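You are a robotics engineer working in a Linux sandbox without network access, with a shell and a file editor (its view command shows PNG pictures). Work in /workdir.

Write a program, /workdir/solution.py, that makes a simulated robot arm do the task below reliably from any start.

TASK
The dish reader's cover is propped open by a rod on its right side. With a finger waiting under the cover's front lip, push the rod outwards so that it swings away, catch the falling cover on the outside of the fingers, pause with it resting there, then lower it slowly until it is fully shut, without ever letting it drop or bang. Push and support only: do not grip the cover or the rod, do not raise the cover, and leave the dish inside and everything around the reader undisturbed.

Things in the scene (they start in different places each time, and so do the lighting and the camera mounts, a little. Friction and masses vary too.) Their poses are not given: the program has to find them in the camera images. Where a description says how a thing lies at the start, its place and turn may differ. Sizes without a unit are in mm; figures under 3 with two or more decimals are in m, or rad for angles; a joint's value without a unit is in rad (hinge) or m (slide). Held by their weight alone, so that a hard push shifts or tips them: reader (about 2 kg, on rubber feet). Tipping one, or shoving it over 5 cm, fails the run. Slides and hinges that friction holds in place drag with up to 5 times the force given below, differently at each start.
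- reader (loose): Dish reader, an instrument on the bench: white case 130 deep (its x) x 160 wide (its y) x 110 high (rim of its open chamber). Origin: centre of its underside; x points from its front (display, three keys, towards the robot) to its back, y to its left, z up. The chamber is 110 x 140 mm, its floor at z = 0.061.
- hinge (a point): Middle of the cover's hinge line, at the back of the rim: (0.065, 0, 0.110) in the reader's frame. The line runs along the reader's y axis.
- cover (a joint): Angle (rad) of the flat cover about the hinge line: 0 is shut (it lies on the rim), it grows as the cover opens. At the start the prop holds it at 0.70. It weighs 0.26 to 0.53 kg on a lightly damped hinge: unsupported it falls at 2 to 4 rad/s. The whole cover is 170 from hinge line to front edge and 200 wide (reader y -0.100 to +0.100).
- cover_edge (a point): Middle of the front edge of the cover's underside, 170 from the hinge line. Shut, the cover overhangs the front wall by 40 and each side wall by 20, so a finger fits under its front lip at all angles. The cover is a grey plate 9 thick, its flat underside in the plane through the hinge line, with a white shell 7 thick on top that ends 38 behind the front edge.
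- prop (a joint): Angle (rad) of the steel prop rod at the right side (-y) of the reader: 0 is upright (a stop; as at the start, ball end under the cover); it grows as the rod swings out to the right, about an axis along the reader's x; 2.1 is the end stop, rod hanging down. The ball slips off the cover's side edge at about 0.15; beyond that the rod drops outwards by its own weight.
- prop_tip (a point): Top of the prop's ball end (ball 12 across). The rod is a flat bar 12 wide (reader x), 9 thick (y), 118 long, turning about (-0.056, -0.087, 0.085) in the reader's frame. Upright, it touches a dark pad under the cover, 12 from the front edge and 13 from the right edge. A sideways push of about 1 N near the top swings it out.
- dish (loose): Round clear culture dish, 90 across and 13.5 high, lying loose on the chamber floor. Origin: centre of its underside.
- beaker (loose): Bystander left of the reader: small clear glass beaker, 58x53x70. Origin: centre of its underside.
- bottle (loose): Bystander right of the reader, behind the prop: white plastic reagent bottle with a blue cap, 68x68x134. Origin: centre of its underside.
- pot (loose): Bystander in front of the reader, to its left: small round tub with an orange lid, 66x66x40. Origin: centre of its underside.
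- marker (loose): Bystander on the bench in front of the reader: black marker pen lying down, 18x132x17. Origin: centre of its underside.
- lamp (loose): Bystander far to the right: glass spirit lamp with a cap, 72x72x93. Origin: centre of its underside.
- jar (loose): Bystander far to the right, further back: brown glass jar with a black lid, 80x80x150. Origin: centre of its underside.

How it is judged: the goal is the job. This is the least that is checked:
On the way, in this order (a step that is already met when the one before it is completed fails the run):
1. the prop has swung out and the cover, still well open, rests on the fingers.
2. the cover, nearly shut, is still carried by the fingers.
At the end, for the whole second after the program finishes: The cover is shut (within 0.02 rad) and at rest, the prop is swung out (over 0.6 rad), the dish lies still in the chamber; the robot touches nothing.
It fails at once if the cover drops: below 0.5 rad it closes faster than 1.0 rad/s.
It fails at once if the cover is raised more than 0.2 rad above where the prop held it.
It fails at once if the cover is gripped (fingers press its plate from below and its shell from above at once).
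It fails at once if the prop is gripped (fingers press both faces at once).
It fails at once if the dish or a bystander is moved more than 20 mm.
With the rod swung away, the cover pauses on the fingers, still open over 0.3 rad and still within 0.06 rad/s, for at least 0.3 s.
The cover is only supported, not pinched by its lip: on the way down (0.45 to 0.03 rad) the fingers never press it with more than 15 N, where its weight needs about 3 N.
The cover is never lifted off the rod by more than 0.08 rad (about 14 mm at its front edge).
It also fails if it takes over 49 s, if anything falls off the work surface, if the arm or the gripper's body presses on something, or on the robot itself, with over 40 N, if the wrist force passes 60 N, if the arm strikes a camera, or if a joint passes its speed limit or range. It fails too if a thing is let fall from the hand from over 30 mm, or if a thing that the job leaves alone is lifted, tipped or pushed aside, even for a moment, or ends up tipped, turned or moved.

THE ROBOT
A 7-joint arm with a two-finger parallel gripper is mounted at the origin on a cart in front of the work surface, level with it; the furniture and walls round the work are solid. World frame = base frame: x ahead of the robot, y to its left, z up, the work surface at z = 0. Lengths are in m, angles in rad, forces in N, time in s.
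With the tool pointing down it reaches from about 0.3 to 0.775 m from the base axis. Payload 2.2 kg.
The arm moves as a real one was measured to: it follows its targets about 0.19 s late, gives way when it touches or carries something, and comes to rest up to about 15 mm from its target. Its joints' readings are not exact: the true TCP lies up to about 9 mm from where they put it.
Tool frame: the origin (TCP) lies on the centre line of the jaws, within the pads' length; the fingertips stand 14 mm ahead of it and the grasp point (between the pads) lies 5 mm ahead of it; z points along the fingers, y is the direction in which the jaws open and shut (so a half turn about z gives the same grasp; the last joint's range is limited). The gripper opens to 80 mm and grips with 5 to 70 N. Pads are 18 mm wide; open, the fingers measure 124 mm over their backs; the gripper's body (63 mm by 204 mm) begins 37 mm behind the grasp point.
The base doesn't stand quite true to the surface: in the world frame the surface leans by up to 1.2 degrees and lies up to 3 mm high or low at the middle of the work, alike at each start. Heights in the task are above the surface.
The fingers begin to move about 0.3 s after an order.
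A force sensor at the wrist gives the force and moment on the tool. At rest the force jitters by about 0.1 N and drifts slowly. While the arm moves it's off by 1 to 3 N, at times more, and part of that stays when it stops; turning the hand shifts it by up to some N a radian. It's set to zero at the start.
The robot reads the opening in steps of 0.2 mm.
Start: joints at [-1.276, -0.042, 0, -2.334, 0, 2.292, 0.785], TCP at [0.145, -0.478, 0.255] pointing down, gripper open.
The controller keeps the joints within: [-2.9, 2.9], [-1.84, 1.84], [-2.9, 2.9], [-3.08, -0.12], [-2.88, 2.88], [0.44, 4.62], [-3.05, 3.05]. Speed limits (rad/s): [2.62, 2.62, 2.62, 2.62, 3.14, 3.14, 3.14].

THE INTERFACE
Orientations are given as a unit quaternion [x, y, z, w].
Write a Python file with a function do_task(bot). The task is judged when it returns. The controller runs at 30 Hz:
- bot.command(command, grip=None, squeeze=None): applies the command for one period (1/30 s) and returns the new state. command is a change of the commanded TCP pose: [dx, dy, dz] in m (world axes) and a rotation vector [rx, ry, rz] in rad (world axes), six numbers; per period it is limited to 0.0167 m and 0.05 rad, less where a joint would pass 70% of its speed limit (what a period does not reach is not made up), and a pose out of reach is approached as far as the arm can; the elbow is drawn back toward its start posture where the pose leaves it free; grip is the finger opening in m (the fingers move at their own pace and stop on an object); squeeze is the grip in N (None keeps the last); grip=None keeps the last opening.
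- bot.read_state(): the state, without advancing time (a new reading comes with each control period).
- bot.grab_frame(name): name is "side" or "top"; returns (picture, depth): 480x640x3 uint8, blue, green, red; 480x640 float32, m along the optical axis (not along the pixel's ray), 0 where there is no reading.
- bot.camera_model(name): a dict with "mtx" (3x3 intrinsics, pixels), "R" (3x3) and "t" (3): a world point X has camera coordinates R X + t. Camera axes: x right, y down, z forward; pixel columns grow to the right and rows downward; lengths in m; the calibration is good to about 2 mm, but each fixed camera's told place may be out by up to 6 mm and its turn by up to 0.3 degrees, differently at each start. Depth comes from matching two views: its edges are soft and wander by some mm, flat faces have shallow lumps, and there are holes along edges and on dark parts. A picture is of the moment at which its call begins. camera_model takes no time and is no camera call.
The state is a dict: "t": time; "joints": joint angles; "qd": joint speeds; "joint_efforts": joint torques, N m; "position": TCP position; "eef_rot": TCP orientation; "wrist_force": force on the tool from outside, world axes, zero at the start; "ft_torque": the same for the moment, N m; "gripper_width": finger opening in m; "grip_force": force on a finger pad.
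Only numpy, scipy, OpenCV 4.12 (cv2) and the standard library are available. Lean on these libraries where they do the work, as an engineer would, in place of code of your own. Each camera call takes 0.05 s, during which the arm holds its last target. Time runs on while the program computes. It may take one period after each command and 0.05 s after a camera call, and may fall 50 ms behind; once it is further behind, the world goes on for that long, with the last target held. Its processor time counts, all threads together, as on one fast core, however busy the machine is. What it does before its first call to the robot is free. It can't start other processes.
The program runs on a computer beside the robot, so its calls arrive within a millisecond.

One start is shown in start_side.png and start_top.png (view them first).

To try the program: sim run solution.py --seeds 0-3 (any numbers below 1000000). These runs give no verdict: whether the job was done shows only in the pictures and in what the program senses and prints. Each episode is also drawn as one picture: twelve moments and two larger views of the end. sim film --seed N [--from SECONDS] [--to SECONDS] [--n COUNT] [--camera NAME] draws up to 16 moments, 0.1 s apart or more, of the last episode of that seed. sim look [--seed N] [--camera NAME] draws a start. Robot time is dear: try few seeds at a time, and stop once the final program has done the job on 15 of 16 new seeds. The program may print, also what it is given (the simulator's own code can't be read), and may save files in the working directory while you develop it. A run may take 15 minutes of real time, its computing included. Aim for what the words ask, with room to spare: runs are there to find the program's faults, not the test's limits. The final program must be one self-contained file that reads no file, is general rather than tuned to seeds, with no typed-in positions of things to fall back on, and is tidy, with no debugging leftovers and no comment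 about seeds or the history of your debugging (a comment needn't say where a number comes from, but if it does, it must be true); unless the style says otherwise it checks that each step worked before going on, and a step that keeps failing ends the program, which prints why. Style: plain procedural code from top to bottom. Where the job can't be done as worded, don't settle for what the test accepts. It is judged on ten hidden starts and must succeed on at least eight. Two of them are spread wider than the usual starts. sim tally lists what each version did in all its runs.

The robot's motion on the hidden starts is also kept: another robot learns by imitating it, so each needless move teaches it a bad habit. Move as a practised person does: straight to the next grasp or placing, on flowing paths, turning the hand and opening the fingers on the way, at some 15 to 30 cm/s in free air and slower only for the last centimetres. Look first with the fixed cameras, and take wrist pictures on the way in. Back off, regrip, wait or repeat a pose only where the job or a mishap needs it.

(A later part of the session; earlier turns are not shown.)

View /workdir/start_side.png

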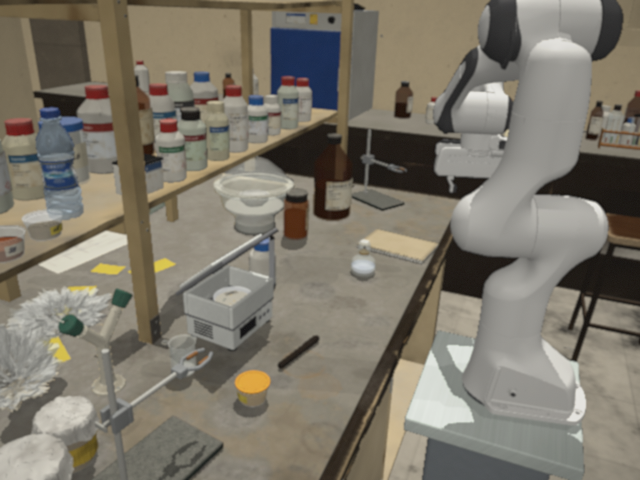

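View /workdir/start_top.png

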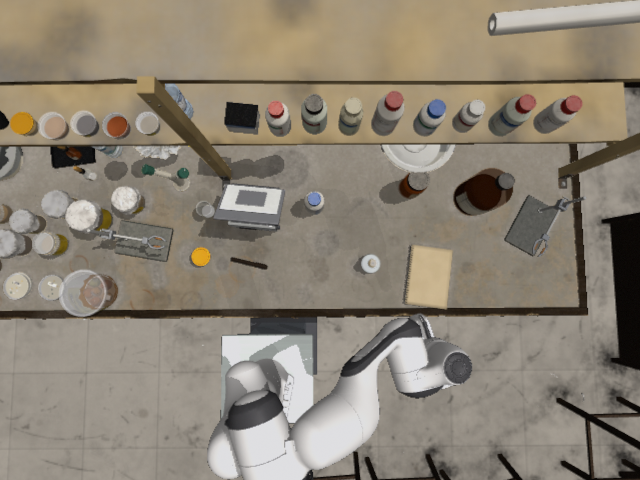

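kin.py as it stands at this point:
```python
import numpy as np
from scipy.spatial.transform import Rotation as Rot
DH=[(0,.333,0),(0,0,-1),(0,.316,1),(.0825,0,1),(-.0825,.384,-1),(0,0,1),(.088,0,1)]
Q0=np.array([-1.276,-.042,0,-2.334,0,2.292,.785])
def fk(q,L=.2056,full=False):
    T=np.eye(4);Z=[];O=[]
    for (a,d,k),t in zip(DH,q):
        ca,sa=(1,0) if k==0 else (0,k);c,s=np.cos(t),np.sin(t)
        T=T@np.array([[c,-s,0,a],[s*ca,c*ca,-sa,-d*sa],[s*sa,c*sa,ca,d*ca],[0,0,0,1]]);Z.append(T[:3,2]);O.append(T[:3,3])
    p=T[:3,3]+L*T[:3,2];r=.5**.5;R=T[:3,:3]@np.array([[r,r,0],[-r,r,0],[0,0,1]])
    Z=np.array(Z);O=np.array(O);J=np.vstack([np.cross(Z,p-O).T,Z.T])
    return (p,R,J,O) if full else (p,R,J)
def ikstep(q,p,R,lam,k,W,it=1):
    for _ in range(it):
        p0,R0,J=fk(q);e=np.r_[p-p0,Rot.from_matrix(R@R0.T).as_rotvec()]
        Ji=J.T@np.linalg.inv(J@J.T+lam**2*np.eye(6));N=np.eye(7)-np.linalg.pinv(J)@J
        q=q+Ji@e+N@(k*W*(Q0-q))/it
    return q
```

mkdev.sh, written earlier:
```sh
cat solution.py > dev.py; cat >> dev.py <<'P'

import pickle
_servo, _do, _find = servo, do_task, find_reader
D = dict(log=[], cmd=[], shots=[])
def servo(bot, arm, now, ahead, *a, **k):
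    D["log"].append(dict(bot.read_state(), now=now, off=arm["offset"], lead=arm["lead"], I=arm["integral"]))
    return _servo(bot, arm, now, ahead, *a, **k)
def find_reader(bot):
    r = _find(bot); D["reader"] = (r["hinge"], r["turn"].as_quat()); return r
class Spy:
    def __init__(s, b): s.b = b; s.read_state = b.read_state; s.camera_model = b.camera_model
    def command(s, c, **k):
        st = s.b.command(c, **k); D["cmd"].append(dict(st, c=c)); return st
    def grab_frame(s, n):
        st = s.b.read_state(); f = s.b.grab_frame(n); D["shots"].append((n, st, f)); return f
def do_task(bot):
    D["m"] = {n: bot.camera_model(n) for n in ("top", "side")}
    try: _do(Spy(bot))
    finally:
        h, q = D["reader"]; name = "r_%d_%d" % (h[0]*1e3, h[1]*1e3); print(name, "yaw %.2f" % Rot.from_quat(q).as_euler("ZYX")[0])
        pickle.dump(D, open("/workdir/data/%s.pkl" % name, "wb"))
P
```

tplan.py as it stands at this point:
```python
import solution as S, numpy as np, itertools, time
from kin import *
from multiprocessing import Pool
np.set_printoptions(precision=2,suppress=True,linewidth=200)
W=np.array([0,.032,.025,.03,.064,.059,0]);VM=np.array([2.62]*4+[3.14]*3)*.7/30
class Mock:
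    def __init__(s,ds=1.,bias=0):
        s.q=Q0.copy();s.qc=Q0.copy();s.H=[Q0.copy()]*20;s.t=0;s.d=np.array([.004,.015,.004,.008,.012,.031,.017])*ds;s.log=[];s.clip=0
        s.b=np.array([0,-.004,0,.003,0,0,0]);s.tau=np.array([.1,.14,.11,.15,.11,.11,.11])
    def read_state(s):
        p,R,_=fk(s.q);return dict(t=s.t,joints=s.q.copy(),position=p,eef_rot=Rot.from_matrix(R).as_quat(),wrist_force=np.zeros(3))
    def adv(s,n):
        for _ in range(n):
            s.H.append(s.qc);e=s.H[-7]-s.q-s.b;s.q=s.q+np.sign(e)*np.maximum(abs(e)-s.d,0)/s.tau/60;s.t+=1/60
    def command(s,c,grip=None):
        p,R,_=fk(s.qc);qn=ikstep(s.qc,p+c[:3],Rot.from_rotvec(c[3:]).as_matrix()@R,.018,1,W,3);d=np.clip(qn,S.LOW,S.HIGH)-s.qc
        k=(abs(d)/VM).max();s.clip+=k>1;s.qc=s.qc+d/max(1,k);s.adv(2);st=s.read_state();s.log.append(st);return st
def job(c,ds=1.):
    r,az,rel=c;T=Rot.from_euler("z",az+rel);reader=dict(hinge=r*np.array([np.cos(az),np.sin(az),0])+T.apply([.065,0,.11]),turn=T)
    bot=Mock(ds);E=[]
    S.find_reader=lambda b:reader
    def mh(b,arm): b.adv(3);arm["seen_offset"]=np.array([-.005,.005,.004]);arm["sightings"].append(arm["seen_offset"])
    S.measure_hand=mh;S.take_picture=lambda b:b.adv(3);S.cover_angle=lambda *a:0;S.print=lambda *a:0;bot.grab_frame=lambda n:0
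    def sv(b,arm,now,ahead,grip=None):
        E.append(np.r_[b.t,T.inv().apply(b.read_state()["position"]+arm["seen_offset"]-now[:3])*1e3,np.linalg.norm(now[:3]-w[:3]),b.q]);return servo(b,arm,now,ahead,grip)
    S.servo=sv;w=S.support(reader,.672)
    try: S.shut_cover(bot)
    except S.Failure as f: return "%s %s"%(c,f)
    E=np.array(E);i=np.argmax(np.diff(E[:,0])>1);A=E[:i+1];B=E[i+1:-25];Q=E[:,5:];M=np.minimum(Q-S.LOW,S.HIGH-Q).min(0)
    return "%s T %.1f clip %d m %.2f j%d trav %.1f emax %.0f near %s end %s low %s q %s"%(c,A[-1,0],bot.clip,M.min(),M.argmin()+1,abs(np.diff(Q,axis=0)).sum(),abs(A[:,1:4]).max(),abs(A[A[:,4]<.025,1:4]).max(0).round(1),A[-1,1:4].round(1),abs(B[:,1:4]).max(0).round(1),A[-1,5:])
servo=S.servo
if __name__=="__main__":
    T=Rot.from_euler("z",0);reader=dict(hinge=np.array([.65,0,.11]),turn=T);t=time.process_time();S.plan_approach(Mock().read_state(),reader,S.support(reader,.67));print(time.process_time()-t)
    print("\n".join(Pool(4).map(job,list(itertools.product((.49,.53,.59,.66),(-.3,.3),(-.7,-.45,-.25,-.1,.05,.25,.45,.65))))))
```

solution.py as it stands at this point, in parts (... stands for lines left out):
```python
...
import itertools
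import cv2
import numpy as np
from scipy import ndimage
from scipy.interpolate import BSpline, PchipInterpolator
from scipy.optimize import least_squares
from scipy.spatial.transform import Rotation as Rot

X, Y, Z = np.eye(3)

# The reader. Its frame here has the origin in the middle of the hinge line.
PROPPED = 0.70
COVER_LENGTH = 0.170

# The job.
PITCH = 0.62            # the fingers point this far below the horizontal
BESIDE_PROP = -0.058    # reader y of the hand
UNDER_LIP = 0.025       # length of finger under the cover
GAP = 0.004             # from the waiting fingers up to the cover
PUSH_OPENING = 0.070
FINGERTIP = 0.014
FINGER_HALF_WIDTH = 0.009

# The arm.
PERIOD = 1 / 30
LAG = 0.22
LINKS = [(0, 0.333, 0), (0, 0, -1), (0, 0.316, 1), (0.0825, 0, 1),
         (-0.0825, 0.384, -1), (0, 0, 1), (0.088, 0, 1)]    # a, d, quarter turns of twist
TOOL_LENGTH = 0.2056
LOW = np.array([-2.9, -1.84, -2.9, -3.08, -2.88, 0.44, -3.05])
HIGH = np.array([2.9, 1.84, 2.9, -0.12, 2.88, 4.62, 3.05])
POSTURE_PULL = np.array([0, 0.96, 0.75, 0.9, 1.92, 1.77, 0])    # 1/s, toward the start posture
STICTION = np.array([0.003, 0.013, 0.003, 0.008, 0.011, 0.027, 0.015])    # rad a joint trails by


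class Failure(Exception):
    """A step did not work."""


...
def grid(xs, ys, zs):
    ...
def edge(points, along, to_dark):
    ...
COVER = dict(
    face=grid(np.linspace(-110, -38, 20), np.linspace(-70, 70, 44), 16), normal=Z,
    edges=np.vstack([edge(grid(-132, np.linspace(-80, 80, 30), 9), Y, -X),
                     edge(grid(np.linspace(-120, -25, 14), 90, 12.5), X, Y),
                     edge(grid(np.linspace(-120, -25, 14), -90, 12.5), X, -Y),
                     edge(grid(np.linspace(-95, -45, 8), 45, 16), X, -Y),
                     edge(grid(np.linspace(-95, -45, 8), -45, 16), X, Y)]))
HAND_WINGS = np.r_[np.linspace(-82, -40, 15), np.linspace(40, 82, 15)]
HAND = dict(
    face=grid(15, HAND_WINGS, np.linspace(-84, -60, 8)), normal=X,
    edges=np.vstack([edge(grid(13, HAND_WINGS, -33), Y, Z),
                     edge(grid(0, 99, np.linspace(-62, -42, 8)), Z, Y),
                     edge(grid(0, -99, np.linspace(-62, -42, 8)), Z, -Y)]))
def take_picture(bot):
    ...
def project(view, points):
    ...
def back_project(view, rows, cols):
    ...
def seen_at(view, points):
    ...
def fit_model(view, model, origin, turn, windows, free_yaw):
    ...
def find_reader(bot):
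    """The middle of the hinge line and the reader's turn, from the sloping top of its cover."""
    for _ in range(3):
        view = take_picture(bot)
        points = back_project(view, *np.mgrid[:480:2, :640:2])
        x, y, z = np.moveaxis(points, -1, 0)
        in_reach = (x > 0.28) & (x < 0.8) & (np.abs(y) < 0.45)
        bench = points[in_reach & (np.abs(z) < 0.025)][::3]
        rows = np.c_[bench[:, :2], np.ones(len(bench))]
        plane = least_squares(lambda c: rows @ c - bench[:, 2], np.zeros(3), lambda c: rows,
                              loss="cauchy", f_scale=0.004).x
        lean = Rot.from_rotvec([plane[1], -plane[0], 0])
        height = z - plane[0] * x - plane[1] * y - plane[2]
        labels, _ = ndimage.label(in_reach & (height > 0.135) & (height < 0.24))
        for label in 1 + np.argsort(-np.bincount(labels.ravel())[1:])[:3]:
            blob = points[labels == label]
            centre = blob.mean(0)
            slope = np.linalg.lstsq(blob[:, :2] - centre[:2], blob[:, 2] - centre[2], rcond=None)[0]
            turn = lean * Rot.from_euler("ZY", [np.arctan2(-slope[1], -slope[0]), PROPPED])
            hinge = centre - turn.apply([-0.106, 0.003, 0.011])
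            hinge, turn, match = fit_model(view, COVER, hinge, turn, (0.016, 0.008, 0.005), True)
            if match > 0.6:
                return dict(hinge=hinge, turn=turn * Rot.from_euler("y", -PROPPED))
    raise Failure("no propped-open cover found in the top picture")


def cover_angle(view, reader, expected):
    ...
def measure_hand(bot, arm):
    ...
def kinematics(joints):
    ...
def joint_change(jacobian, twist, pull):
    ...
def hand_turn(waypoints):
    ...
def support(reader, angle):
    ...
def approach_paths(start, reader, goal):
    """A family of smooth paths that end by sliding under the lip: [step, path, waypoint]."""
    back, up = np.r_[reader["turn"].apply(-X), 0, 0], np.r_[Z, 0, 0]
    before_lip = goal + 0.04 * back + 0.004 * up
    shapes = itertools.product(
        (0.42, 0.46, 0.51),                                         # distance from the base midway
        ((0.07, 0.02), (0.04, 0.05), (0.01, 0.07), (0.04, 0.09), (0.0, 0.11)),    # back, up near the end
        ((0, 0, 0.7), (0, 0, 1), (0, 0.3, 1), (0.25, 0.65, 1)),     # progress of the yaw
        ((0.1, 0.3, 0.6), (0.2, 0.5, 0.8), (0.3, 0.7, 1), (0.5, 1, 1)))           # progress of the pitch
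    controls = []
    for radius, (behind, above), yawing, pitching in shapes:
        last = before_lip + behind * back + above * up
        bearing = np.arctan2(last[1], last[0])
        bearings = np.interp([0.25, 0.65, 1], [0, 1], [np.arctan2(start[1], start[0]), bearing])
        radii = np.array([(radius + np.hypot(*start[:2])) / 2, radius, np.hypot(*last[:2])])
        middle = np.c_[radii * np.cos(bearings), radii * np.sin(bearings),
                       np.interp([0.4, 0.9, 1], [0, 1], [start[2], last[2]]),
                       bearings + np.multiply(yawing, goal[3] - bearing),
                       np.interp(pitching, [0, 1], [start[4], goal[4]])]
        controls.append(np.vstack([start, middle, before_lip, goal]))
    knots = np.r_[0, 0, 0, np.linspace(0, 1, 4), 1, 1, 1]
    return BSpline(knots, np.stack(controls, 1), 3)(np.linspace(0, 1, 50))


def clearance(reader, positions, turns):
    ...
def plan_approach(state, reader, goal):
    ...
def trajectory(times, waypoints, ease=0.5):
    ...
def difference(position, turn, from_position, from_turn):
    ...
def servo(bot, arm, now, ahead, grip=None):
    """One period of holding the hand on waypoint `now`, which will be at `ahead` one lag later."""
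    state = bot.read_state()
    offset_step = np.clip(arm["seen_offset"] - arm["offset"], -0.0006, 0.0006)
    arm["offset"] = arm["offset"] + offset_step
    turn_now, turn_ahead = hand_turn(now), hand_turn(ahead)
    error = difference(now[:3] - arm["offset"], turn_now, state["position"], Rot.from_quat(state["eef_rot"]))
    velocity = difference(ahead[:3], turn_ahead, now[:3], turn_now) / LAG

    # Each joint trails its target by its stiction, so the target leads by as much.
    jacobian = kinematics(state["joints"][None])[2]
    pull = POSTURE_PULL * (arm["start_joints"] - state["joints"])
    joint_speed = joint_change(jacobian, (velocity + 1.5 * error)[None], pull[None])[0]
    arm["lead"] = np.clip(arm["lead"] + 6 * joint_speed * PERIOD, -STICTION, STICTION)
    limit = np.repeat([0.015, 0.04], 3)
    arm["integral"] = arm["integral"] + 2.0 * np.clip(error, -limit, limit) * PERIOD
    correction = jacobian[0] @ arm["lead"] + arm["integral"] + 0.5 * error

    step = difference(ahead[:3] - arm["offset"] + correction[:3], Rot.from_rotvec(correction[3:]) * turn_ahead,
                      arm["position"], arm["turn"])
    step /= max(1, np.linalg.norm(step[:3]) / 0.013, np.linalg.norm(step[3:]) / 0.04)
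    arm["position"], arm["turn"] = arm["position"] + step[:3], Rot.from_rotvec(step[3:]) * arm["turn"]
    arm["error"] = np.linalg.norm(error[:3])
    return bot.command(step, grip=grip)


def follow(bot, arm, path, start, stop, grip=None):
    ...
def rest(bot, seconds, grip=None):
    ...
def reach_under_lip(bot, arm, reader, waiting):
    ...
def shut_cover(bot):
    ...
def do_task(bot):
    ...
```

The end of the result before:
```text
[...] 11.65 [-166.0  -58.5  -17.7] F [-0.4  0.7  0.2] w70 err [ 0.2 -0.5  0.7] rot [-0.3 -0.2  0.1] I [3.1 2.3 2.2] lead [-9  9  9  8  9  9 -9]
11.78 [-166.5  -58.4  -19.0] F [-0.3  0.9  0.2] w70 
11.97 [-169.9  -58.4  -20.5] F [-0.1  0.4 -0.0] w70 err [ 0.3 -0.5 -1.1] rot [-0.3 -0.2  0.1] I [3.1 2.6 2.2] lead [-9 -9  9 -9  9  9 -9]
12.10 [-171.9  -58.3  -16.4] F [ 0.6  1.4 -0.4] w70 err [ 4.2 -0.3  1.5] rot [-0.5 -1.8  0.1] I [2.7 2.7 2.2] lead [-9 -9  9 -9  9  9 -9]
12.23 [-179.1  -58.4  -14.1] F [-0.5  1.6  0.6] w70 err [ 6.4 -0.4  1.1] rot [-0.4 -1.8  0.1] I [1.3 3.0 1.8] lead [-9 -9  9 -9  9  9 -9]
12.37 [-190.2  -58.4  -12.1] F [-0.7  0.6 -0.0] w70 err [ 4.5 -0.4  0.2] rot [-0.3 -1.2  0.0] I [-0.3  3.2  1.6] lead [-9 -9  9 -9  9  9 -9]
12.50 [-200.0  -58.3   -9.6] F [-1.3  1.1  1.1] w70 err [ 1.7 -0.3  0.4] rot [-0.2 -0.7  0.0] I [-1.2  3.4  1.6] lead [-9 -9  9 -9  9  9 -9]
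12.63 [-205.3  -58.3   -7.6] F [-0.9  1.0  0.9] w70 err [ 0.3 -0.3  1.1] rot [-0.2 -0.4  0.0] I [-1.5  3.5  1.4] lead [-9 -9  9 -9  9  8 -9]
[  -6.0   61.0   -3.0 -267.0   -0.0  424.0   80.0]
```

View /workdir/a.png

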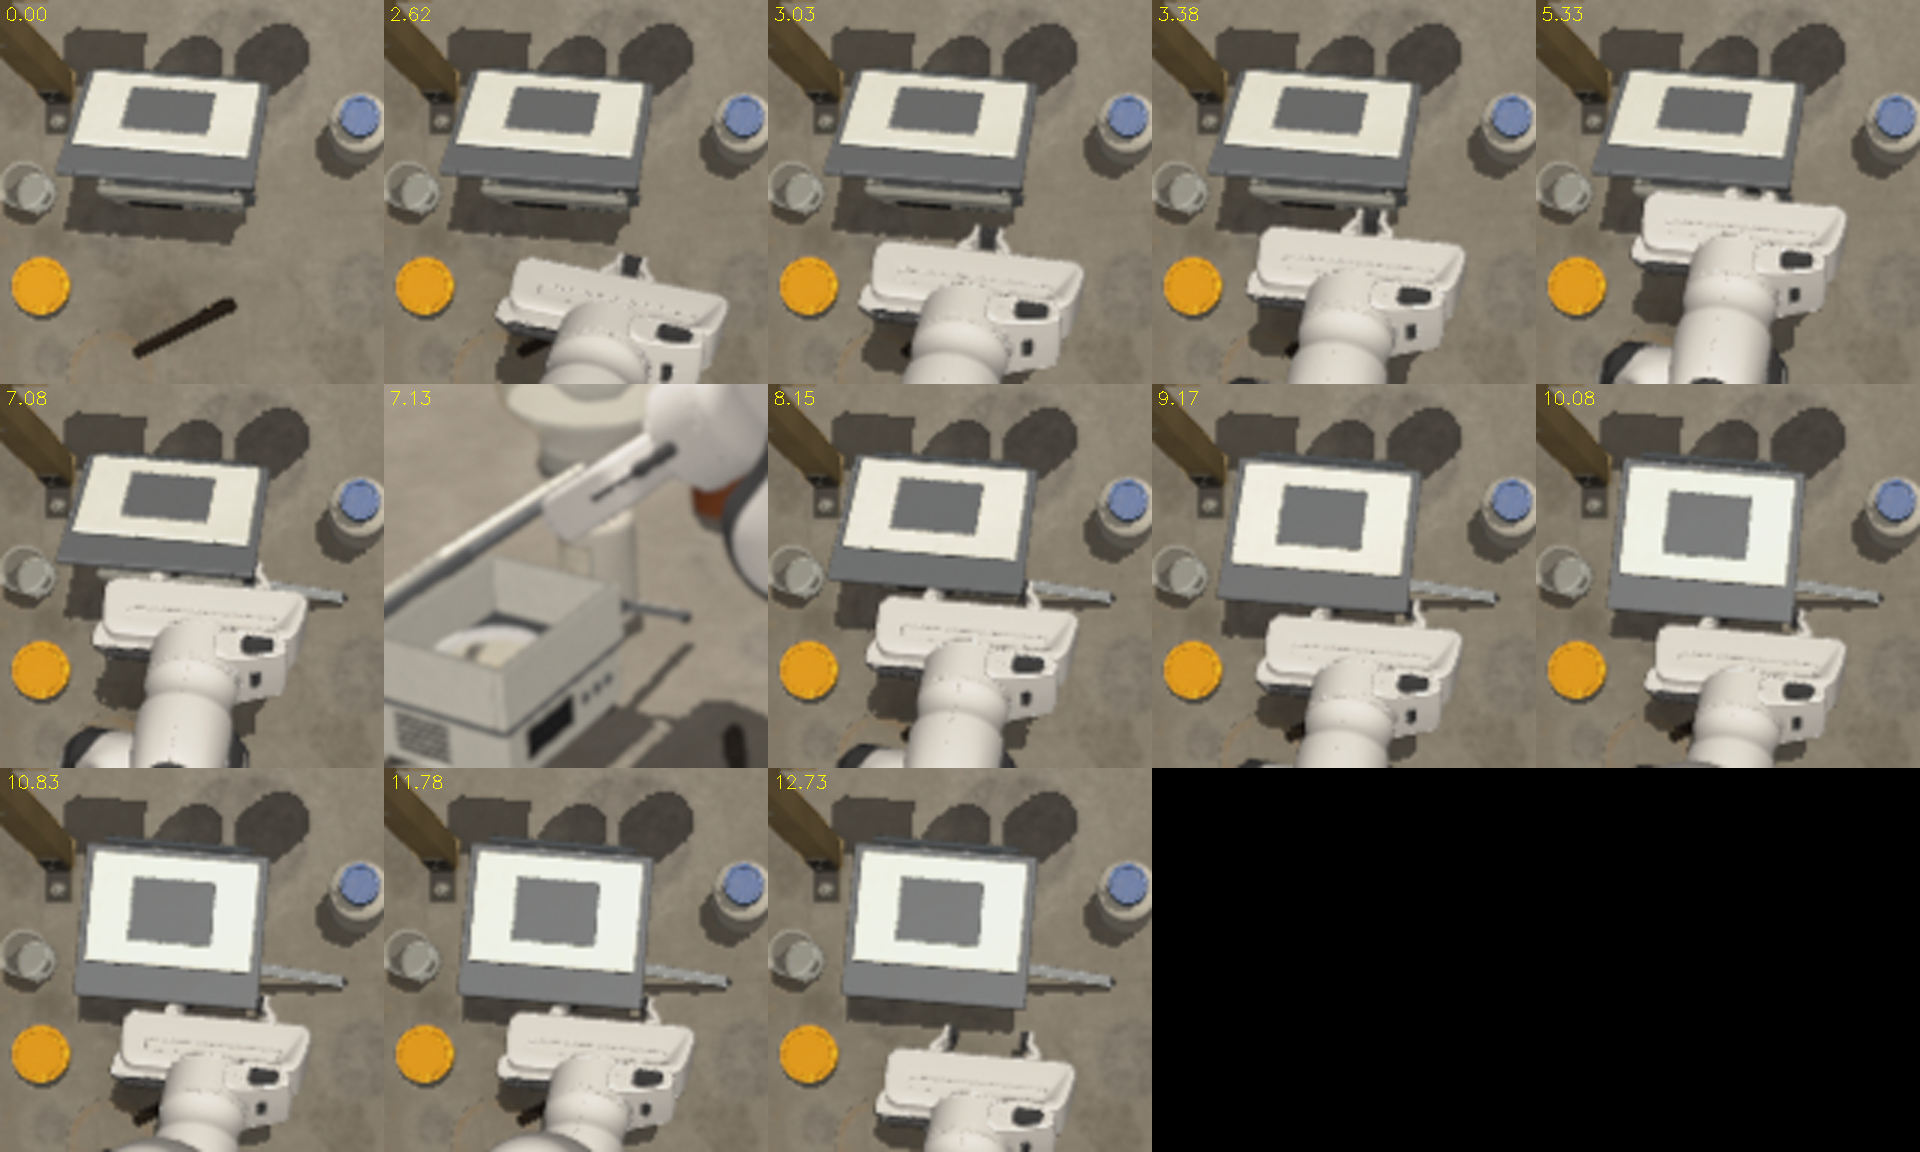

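```bash
cd /workdir; cat > an10.py <<'E'
from kin import *
import pickle,sys,solution as S,cv2
from scipy.optimize import least_squares
np.set_printoptions(precision=4,suppress=True,linewidth=170)
W=np.array([0,.032,.025,.03,.064,.059,0])
def load(n):
    D=pickle.load(open("data/%s.pkl"%n,"rb"));C=D["cmd"];q=np.array([-1.2761,-.0399,0,-2.3366,0,2.2922,.7854]);p,R,_=fk(q);Q=[]
    for s in C:
        p=p+s["c"][:3];R=Rot.from_rotvec(s["c"][3:]).as_matrix()@R;q=ikstep(q,p,R,.018,1,W,3);Q.append(q)
    return D,np.array([s["t"] for s in C]),np.array(Q),np.array([s["joints"] for s in C])
def sim(x,T,Q,M):
    tt=np.arange(T[0],T[-1],1/300);i=np.clip(np.searchsorted(T-1/30,tt)-1,0,None);c=np.interp(tt-x[0],tt,Q[i]);q=M[0];v=0;o=[];f=c[0]
    for u in c:
        f+=(u-f)/(1+300*abs(x[4]))
        e=f-q-x[3];q+=np.sign(e)*max(abs(e)-x[2],0)/x[1]/300;o.append(q)
    return np.interp(T,tt,o)-M
if __name__=="__main__":
  for n in sys.argv[1:]:
    D,T,Q,M=load(n)
    for j in range(7):
        r=least_squares(sim,[.05,.1,.01,0,.04],args=(T,Q[:,j],M[:,j]),x_scale=[.01,.01,.001,.001,.01],bounds=([0,.02,0,-.05,0],[.3,.5,.08,.05,.3]),loss="soft_l1",f_scale=.003);print(j+1,r.x,r.fun.std(),abs(r.fun).max())
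    for i in list(range(95,165,3))+list(range(200,260,3)): print("%.2f"%T[i],Q[i]-M[i],(M[i]-M[i-1])*30)
E
python3 an10.py r_697_-1
cat > an11.py <<'E'
import pickle,sys,solution as S,cv2,numpy as np,glob
from scipy.spatial.transform import Rotation as Rot
np.set_printoptions(precision=1,suppress=True,linewidth=170)
for f in sorted(glob.glob("data/r_*")):
    D=pickle.load(open(f,"rb"));h,q=D["reader"];T=Rot.from_quat(q)
    mk=lambda f:dict(D["m"]["top"],grey=cv2.cvtColor(f[0],cv2.COLOR_BGR2GRAY).astype(np.float32),depth=f[1])
    o,t,m=S.fit_model(mk(D["shots"][-1][2]),S.COVER,h,T,(.012,.006,.004),True);print(f,T.inv().apply(o-h)*1e3,(t*T.inv()).as_rotvec()*1e2,m)
E
python3 an11.py
```

```text
1 [ 0.2367  0.0259  0.0055 -0.0227  0.0012] 0.0382991679477351 0.12461169227529777
2 [ 0.1467  0.1114  0.0174 -0.0088  0.    ] 0.0039051123577844528 0.010123498841363654
3 [0.     0.0709 0.     0.0185 0.    ] 0.043110565389587 0.11312881039905233
4 [0.1251 0.1105 0.0062 0.0039 0.0686] 0.004628892233744365 0.010367949274324939
5 [0.0894 0.0446 0.0124 0.0182 0.0249] 0.026706286268606497 0.13676240732914025
6 [0.0225 0.0852 0.0225 0.0118 0.0801] 0.005546941352789196 0.02090729826833293
7 [ 0.1124  0.061   0.0127 -0.0269  0.0221] 0.024217508375195474 0.1084095509491717
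3.53 [-0.1019  0.0543  0.1223  0.0445  0.0293  0.0536 -0.0245] [-0.      0.2341  0.0106  0.1228 -0.0067  0.1811  0.0107]
3.63 [-0.0959  0.0496  0.1157  0.0441  0.0367  0.0489 -0.0267] [-0.      0.1838  0.0238  0.1375  0.0001  0.1218  0.0293]
3.73 [-0.0896  0.0455  0.1081  0.041   0.0424  0.045  -0.0334] [-0.      0.1546  0.0112  0.1384  0.0001  0.0879  0.0273]
3.83 [-0.0839  0.041   0.1029  0.0369  0.041   0.041  -0.0407] [ 0.      0.135  -0.0001  0.1252  0.      0.0617  0.0003]
3.93 [-0.0783  0.0358  0.0981  0.0335  0.0397  0.0371 -0.0466] [-0.0001  0.1171  0.0012  0.1073  0.      0.0423 -0.    ]
4.03 [-0.0729  0.0305  0.0932  0.0309  0.0387  0.0322 -0.0528] [-0.      0.0966  0.0063  0.0925  0.      0.0248  0.0001]
4.13 [-0.0691  0.0262  0.0891  0.0286  0.0391  0.0225 -0.0527] [0.     0.0742 0.0113 0.0816 0.     0.0008 0.0001]
4.23 [-0.0656  0.0228  0.0848  0.0268  0.0399  0.0098 -0.0522] [-0.      0.0612  0.0116  0.0671 -0.      0.      0.0001]
4.33 [-0.0622  0.0189  0.0806  0.026   0.041  -0.006  -0.0519] [-0.0001  0.0582  0.0088  0.0513 -0.     -0.0001  0.0001]
4.43 [-0.0588  0.0134  0.0768  0.0258  0.0421 -0.0229 -0.0516] [ 0.      0.0587  0.0056  0.0399 -0.0001 -0.0003 -0.    ]
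4.53 [-0.0559  0.007   0.0736  0.025   0.042  -0.0233 -0.0505] [ 0.      0.0455  0.0036  0.0394  0.0001 -0.0788 -0.0001]
4.63 [-0.0538 -0.0022  0.071   0.0219  0.0408 -0.012  -0.0487] [ 0.      0.0222  0.0033  0.0431 -0.     -0.0474 -0.    ]
4.73 [-0.0519 -0.0125  0.0685  0.0174  0.04   -0.0092 -0.047 ] [-0.     -0.      0.004   0.0474 -0.0001  0.0001 -0.    ]
4.83 [-0.05   -0.0239  0.0661  0.009   0.0396 -0.0081 -0.0454] [-0.0001  0.      0.0037  0.0643  0.     -0.      0.    ]
4.93 [-0.0479 -0.0276  0.0637 -0.0081  0.0397 -0.0066 -0.0444] [-0.0001 -0.0141  0.0022  0.0557  0.     -0.     -0.    ]
5.03 [-0.0461 -0.0247  0.0615 -0.0098  0.0391 -0.0066 -0.0434] [-0.     -0.0309  0.0014  0.0001 -0.     -0.     -0.    ]
5.13 [-0.0444 -0.0233  0.0595 -0.0098  0.0384 -0.0067 -0.0425] [ 0.0001 -0.0069  0.0023  0.0001  0.      0.0001  0.0002]
5.23 [-0.0429 -0.0232  0.0574 -0.0098  0.0378 -0.0067 -0.0417] [ 0.      0.      0.003  -0.0001 -0.      0.0001 -0.    ]
5.33 [-0.0414 -0.0232  0.0555 -0.0098  0.0372 -0.0067 -0.0409] [-0.0001 -0.      0.003  -0.0001 -0.     -0.     -0.0001]
5.48 [-0.04   -0.0232  0.0535 -0.0098  0.0367 -0.0067 -0.0401] [-0.0001 -0.      0.0022 -0.     -0.0001  0.     -0.    ]
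5.58 [-0.0386 -0.0232  0.0518 -0.0098  0.0362 -0.0067 -0.0394] [ 0.0001  0.      0.002  -0.0002  0.0001  0.0001  0.    ]
5.68 [-0.0374 -0.0232  0.0502 -0.0098  0.0357 -0.0067 -0.0387] [-0.      0.      0.0022  0.0001  0.     -0.     -0.0001]
5.78 [-0.0362 -0.0233  0.0487 -0.0098  0.0352 -0.0067 -0.0381] [ 0.      0.      0.0024  0.      0.     -0.      0.    ]
5.88 [-0.0351 -0.0232  0.0467 -0.0098  0.0348 -0.0067 -0.0375] [ 0.     -0.0003  0.017   0.0001  0.      0.     -0.    ]
7.08 [-0.025  -0.0231  0.0312 -0.006   0.0313 -0.0067 -0.0324] [-0.0031  0.      0.0031 -0.     -0.0001 -0.     -0.0001]
7.28 [-0.0238 -0.0215  0.0271 -0.018   0.0351 -0.0025 -0.035 ] [-0.0023  0.0001  0.0007 -0.0028  0.0004  0.     -0.0001]
7.38 [-0.0227 -0.0209  0.0259 -0.0181  0.034   0.0076 -0.0348] [-0.0099 -0.      0.     -0.0497  0.0168 -0.     -0.0073]
7.48 [-0.0214 -0.0167  0.0255 -0.0129  0.0325  0.0306 -0.0305] [-0.0121  0.      0.0001 -0.0497  0.0025  0.     -0.0336]
7.58 [-0.0206 -0.0017  0.0254 -0.0118  0.0319  0.0686 -0.0264] [-0.0053 -0.     -0.     -0.0144  0.0005  0.0382 -0.0108]
7.68 [-0.0189  0.0189  0.0246 -0.0134  0.0326  0.065  -0.0261] [-0.0095  0.0044  0.0001 -0.0423  0.0119  0.174  -0.    ]
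7.78 [-0.0165  0.024   0.0241 -0.0097  0.0324  0.0585 -0.0262] [-0.0085  0.0558  0.0001 -0.0745  0.0073  0.1192 -0.0001]
7.88 [-0.0152  0.0225  0.0234 -0.0046  0.0331  0.0568 -0.0258] [-0.      0.0986  0.0024 -0.0625  0.0004  0.1183 -0.0023]
7.98 [-0.0142  0.0193  0.0223 -0.0017  0.0336  0.0547 -0.0249] [ 0.      0.0977  0.0029 -0.0447  0.0053  0.1305 -0.0031]
8.08 [-0.0133  0.0184  0.0212 -0.0009  0.0335  0.0537 -0.024 ] [-0.      0.0824  0.0042 -0.027   0.0096  0.1145 -0.003 ]
8.23 [-0.0125  0.0212  0.0199 -0.0016  0.0321  0.0561 -0.0229] [ 0.0001  0.1835  0.0105 -0.0515  0.0258  0.2526 -0.0044]
8.33 [-0.0117  0.0252  0.0189 -0.002   0.0317  0.0604 -0.0222] [-0.      0.0753  0.0026 -0.02    0.0058  0.1005 -0.0001]
8.43 [-0.0108  0.0277  0.0179 -0.0013  0.0312  0.0622 -0.0215] [ 0.      0.1015  0.0032 -0.0197  0.0071  0.1211 -0.    ]
8.53 [-0.01    0.0274  0.0169 -0.0006  0.0307  0.0614 -0.0208] [-0.0001  0.1191  0.0028 -0.0166  0.0063  0.1345 -0.    ]
8.63 [-0.0092  0.026   0.0159  0.0003  0.0304  0.0596 -0.02  ] [ 0.0001  0.1231  0.002  -0.0118  0.0057  0.1328 -0.0001]
8.73 [-0.0084  0.0252  0.0151  0.001   0.03    0.0584 -0.0192] [-0.0002  0.1183  0.0016 -0.0058  0.0052  0.1237  0.0001]
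8.83 [-0.0076  0.0256  0.0144  0.0033  0.0296  0.0583 -0.0184] [-0.      0.1131  0.0014 -0.0012  0.0054  0.1161 -0.    ]
8.93 [-0.0067  0.0273  0.0137  0.0088  0.0291  0.0585 -0.0176] [-0.0001  0.1092  0.0006 -0.      0.006   0.1173 -0.    ]
9.03 [-0.0059  0.0304  0.0131  0.0183  0.0284  0.0575 -0.0167] [-0.      0.104  -0.     -0.0001  0.0067  0.1231 -0.    ]
9.13 [-0.0051  0.0353  0.0127  0.023   0.0277  0.0559 -0.0158] [ 0.      0.0977 -0.0001  0.0062  0.0056  0.1229 -0.0001]
data/r_697_-1.pkl [-1.3 -0.6  4.3] [ 0.   0.  -0.3] 0.9954545454545455
```

```bash
cd /workdir; python3 - <<'E'
s=open("solution.py").read()
s=s.replace('''            if match > 0.6:
                return''','''            too_high = hinge[2] - plane @ [hinge[0], hinge[1], 1] - HINGE_HEIGHT
            if match > 0.6 and abs(too_high) < 0.012:
                # The bench gives the height more exactly than the depth on the sloping cover does.
                ray = centre + view["R"].T @ view["t"]
                hinge -= ray * too_high / ray[2]
                return''')
s=s.replace("PROPPED = 0.70\n","PROPPED = 0.70\nHINGE_HEIGHT = 0.110\n")
s=s.replace("STICTION = np.array([0.003, 0.013, 0.003, 0.008, 0.011, 0.027, 0.015])","EXTRA_LAG = np.array([0, 0.03, 0, 0.07, 0, -0.03, 0])\nSTICTION = np.array([0.005, 0.015, 0.004, 0.008, 0.011, 0.019, 0.013])")
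s=s.replace('correction = jacobian[0] @ arm["lead"] +','correction = jacobian[0] @ (arm["lead"] + EXTRA_LAG * joint_speed) +')
s=s.replace("before_lip = goal + 0.04 * back + 0.004 * up","before_lip = goal + 0.04 * back + 0.010 * up + [0, 0, 0, 0, 0.06]")
s=s.replace("[start[4], goal[4]])","[start[4], before_lip[4] + 0.02])")
s=s.replace("FINGER_HALF_WIDTH = 0.009","FINGER_HALF_WIDTH = 0.008")
open("solution.py","w").write(s)
t=open("tplan.py").read()
t=t.replace("[.004,.015,.004,.008,.012,.031,.017]","[.008,.0175,.005,.009,.013,.022,.016]").replace("[0,-.004,0,.003,0,0,0]","[0,-.007,0,.003,0,.012,0]").replace("[.1,.14,.11,.15,.11,.11,.11]","[.1,.14,.11,.18,.11,.08,.11]")
open("tplan.py","w").write(t)
E
OMP_NUM_THREADS=1 python3 tplan.py | awk 'NR<10 || NR%2==0'; sh mkdev.sh; sim run dev.py --seeds 14-16
```

```text
0.12073686699999997
(0.49, -0.3, -0.7) T 4.3 clip 1 m 0.03 j4 trav 9.2 emax 9 near [1.6 1.5 2.1] end [0.2 0.2 0.6] low [1.2 2.8 1.4] q [-1.48 -0.91  1.56 -3.   -0.1   3.39  2.15]
(0.49, -0.3, -0.45) T 4.3 clip 1 m 0.01 j4 trav 10.1 emax 21 near [ 9.9  9.3 14. ] end [2.3 2.3 3.4] low [1.5 3.7 1.9] q [-1.79 -0.7   1.68 -3.03  0.03  3.82  1.69]
(0.49, -0.3, -0.25) T 4.2 clip 0 m 0.01 j4 trav 9.9 emax 23 near [13.5  5.5 14.9] end [2.4 0.4 2.2] low [3.7 1.1 3.2] q [-0.47  0.17  0.23 -2.99  0.32  4.12  0.74]
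(0.49, -0.3, -0.1) T 4.2 clip 0 m 0.01 j4 trav 8.3 emax 16 near [8.5 1.9 9.1] end [1.3 0.2 1.1] low [1.9 0.5 2. ] q [-0.33  0.17 -0.13 -2.98 -0.08  4.1   0.81]
(0.49, -0.3, 0.05) T 4.3 clip 0 m 0.02 j4 trav 10.7 emax 13 near [1.5 2.5 2.6] end [0.4 0.1 0.5] low [2.9 1.1 3. ] q [-0.49  0.19 -0.15 -2.93 -0.42  4.08  0.83]
(0.49, -0.3, 0.25) T 4.3 clip 5 m 0.09 j4 trav 11.2 emax 7 near [0.3 1.6 2.1] end [-0.3 -0.8  0.2] low [1.7 3.1 2.1] q [ 1.05 -0.76 -1.72 -2.91  0.04  3.75 -0.21]
(0.49, -0.3, 0.45) T 4.2 clip 1 m 0.26 j4 trav 11.0 emax 7 near [0.3 1.4 0.5] end [ 0.1 -0.1  0. ] low [1.1 0.9 1.9] q [-0.27 -0.07 -0.3  -2.64  1.93  2.55 -1.7 ]
(0.49, -0.3, 0.65) T 4.1 clip 1 m 0.41 j4 trav 9.2 emax 10 near [1.6 1.4 1.3] end [ 0.3 -0.   0.2] low [1.1 1.  1. ] q [-0.46  0.01 -0.18 -2.56  1.66  2.39 -1.63]
(0.49, 0.3, -0.7) T 5.2 clip 0 m 0.02 j4 trav 10.0 emax 6 near [0.7 1.5 1.6] end [-0.1  0.3  0.4] low [1.5 3.1 1.5] q [-0.88 -0.91  1.55 -3.01 -0.11  3.4   2.15]
(0.49, 0.3, -0.25) T 5.0 clip 0 m 0.01 j4 trav 10.3 emax 31 near [17.9  3.8 23.2] end [3.1 0.3 4.2] low [4.4 1.1 5.2] q [ 0.13  0.15  0.21 -3.    0.31  4.11  0.75]
(0.49, 0.3, 0.05) T 5.3 clip 4 m 0.01 j4 trav 13.9 emax 7 near [2.3 2.9 7.3] end [-0.4 -2.6 -0.2] low [1.1 4.  2.6] q [ 1.87 -0.54 -1.83 -2.97  0.07  4.    0.13]
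(0.49, 0.3, 0.45) T 4.9 clip 1 m 0.25 j4 trav 11.2 emax 9 near [0.6 1.2 0.7] end [ 0.  -0.1  0.1] low [1.  1.  1.9] q [ 0.25 -0.07 -0.23 -2.64  1.92  2.54 -1.7 ]
(0.53, -0.3, -0.7) T 4.3 clip 0 m 0.10 j4 trav 8.4 emax 9 near [0.7 0.9 1.6] end [0.2 0.2 0.6] low [1.2 2.1 1.1] q [-1.63 -0.9   1.62 -2.88 -0.1   3.39  2.13]
(0.53, -0.3, -0.25) T 4.3 clip 0 m 0.08 j4 trav 9.8 emax 8 near [0.9 1.4 1.7] end [ 0.2 -0.6  0. ] low [2.4 1.3 1. ] q [-0.46  0.22  0.22 -2.88  0.35  4.06  0.71]
(0.53, -0.3, 0.05) T 4.3 clip 0 m 0.10 j4 trav 9.7 emax 7 near [0.2 0.6 0.8] end [0.2 0.2 0.3] low [3.3 0.9 4.8] q [-0.56  0.23 -0.04 -2.82 -0.38  4.02  0.84]
(0.53, -0.3, 0.45) T 4.3 clip 1 m 0.36 j4 trav 9.7 emax 7 near [0.2 0.6 0.7] end [ 0.1 -0.   0.1] low [0.9 1.5 1.8] q [-0.38  0.03 -0.16 -2.52  1.94  2.55 -1.66]
(0.53, 0.3, -0.7) T 5.1 clip 0 m 0.14 j4 trav 9.6 emax 6 near [1.2 1.  1.9] end [-0.2  0.4  0.1] low [1.3 2.  1.6] q [-1.03 -0.91  1.62 -2.89 -0.12  3.4   2.13]
(0.53, 0.3, -0.25) T 5.1 clip 0 m 0.07 j4 trav 10.0 emax 6 near [0.7 0.7 1.7] end [ 0.2 -0.5  0.1] low [2.1 1.2 1.6] q [ 0.17  0.21  0.18 -2.89  0.33  4.06  0.72]
(0.53, 0.3, 0.05) T 5.1 clip 0 m 0.08 j4 trav 10.6 emax 7 near [0.2 0.8 0.6] end [0.1 0.1 0.3] low [3.3 1.  5. ] q [ 0.02  0.23 -0.03 -2.83 -0.39  4.02  0.83]
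(0.53, 0.3, 0.45) T 4.9 clip 0 m 0.34 j4 trav 10.1 emax 6 near [0.6 0.6 0.6] end [0.1 0.  0.1] low [0.8 1.2 1.8] q [ 0.16  0.03 -0.1  -2.53  1.93  2.55 -1.66]
(0.59, -0.3, -0.7) T 4.4 clip 0 m 0.18 j4 trav 8.4 emax 8 near [0.4 0.7 1.3] end [-0.1  0.3  0.2] low [1.1 1.6 1.2] q [-1.83 -0.9   1.71 -2.7  -0.13  3.36  2.11]
(0.59, -0.3, -0.25) T 4.2 clip 0 m 0.08 j4 trav 8.4 emax 8 near [0.2 1.  0.5] end [ 0.2 -0.3  0.1] low [3.6 0.9 6.8] q [-0.21  0.29 -0.04 -2.7   0.33  3.94  0.74]
(0.59, -0.3, 0.05) T 4.4 clip 0 m 0.10 j4 trav 8.0 emax 7 near [0.3 0.4 0.4] end [ 0.   0.2 -0.2] low [2.3 2.3 3.8] q [-0.71  0.32  0.17 -2.65 -0.31  3.9   0.79]
(0.59, -0.3, 0.45) T 4.3 clip 0 m 0.49 j4 trav 8.4 emax 6 near [1.2 0.6 0.5] end [0.3 0.1 0.1] low [1.1 1.3 2. ] q [-0.52  0.17  0.02 -2.34  1.92  2.59 -1.6 ]
(0.59, 0.3, -0.7) T 5.2 clip 0 m 0.12 j4 trav 8.8 emax 8 near [0.6 0.7 1. ] end [-0.4  0.4 -0.3] low [1.7 2.  1.1] q [-1.23 -0.9   1.71 -2.71 -0.11  3.37  2.09]
(0.59, 0.3, -0.25) T 5.2 clip 0 m 0.09 j4 trav 9.0 emax 8 near [0.1 1.3 0.8] end [ 0.1 -0.4  0. ] low [3.3 0.9 6.2] q [ 0.38  0.28 -0.04 -2.71  0.32  3.95  0.74]
(0.59, 0.3, 0.05) T 5.0 clip 0 m 0.08 j4 trav 9.2 emax 8 near [0.1 0.2 0.3] end [ 0.   0.2 -0.1] low [2.6 1.8 3.9] q [-0.11  0.31  0.16 -2.66 -0.32  3.91  0.8 ]
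(0.59, 0.3, 0.45) T 5.0 clip 0 m 0.45 j4 trav 9.1 emax 6 near [0.8 2.1 0.5] end [-0.2 -0.5  0.1] low [2.2 2.9 1.6] q [ 0.03  0.17  0.06 -2.34  1.91  2.59 -1.61]
(0.66, -0.3, -0.7) T 4.5 clip 0 m 0.31 j4 trav 8.6 emax 7 near [0.3 1.3 0.9] end [-0.3  0.5 -0.1] low [1.4 1.2 0.9] q [-2.04 -0.9   1.82 -2.47 -0.16  3.29  2.1 ]
(0.66, -0.3, -0.25) T 4.4 clip 0 m 0.24 j4 trav 7.7 emax 6 near [0.3 1.1 0.8] end [ 0.1 -0.3 -0.2] low [3.3 2.2 4.7] q [-0.07  0.4  -0.2  -2.48  0.32  3.81  0.77]
(0.66, -0.3, 0.05) T 4.5 clip 0 m 0.17 j4 trav 7.6 emax 6 near [0.4 0.6 0.4] end [ 0.1  0.2 -0.2] low [1.7 1.9 2.4] q [-0.73  0.43  0.25 -2.43 -0.25  3.78  0.75]
(0.66, -0.3, 0.45) T 4.3 clip 0 m 0.57 j4 trav 8.0 emax 6 near [1.5 3.4 0.4] end [ 0.2 -0.1  0.1] low [1.  1.5 1.2] q [-0.74  0.35  0.29 -2.1   1.82  2.71 -1.52]
(0.66, 0.3, -0.7) T 5.4 clip 0 m 0.08 j4 trav 8.7 emax 8 near [0.3 0.6 1.1] end [0.1 0.1 0.3] low [1.4 1.2 0.9] q [-1.44 -0.9   1.82 -2.48 -0.11  3.3   2.06]
(0.66, 0.3, -0.25) T 5.3 clip 0 m 0.22 j4 trav 9.1 emax 9 near [0.3 1.  0.7] end [ 0.3 -0.5  0.6] low [4.  3.  4.6] q [ 0.46  0.39 -0.13 -2.49  0.33  3.83  0.73]
(0.66, 0.3, 0.05) T 5.2 clip 0 m 0.11 j4 trav 8.2 emax 6 near [0.3 0.7 0.7] end [ 0.   0.2 -0.3] low [1.4 1.7 1.7] q [-0.18  0.43  0.29 -2.44 -0.24  3.78  0.73]
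(0.66, 0.3, 0.45) T 5.2 clip 0 m 0.52 j4 trav 8.9 emax 6 near [1.7 3.4 0.3] end [ 0.  -0.2  0.1] low [0.9 1.4 1.8] q [-0.17  0.34  0.31 -2.11  1.81  2.71 -1.53]
seed 14: ran (4.65 s, 0.15 s of it while the program computed)
  peaks (forces smoothed over 0.04 s; joint_speed as a share of its limit): {'wrist_N': 0.95, 'joint_speed': 0.39}
  printed:
    Stopped: the top camera does not find the hand
    r_610_38 yaw 0.47
seed 15: ran (13.92 s, 0.13 s of it while the program computed)
  peaks (forces smoothed over 0.04 s; joint_speed as a share of its limit): {'wrist_N': 3.74, 'joint_speed': 0.32}
  printed:
    wait 0.0010782473873340993 [[-2.7, -0.7, -4.0], [-1.0, 1.3, -4.0], [-1.1, 1.6, -2.1], [-0.2, 1.4, -3.0]] 0.6832347113274797
    load -0.6965366108837849 caught 0.6724137931034483 0.6245776758526788
    0.55 0.5363150904737484
    0.3 0.30932115167377255
    0.1 0.11819589242246063
    0.03 0.049169995604660025
    -0.035 0.01596064896166746
    end 0.011457420335486586 [[-2.7, -0.7, -4.0], [-1.0, 1.3, -4.0], [-1.1, 1.6, -2.1], [-0.2, 1.4, -3.0], [-0.8, 1.7, -1.0], [-0.6, 1.3, 1.5]]
    r_617_-136 yaw -0.78
seed 16: ran (4.93 s, 0.13 s of it while the program computed)
  peaks (forces smoothed over 0.04 s; joint_speed as a share of its limit): {'wrist_N': 17.06, 'joint_speed': 0.7}
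  printed:
    Stopped: the hand has run into something
    r_569_39 yaw 0.03
seed 14 drawn, picture: /workdir/pics/film_26_14.png
seed 15 drawn, picture: /workdir/pics/film_26_15.png
seed 16 drawn, picture: /workdir/pics/film_26_16.png
3 run
```

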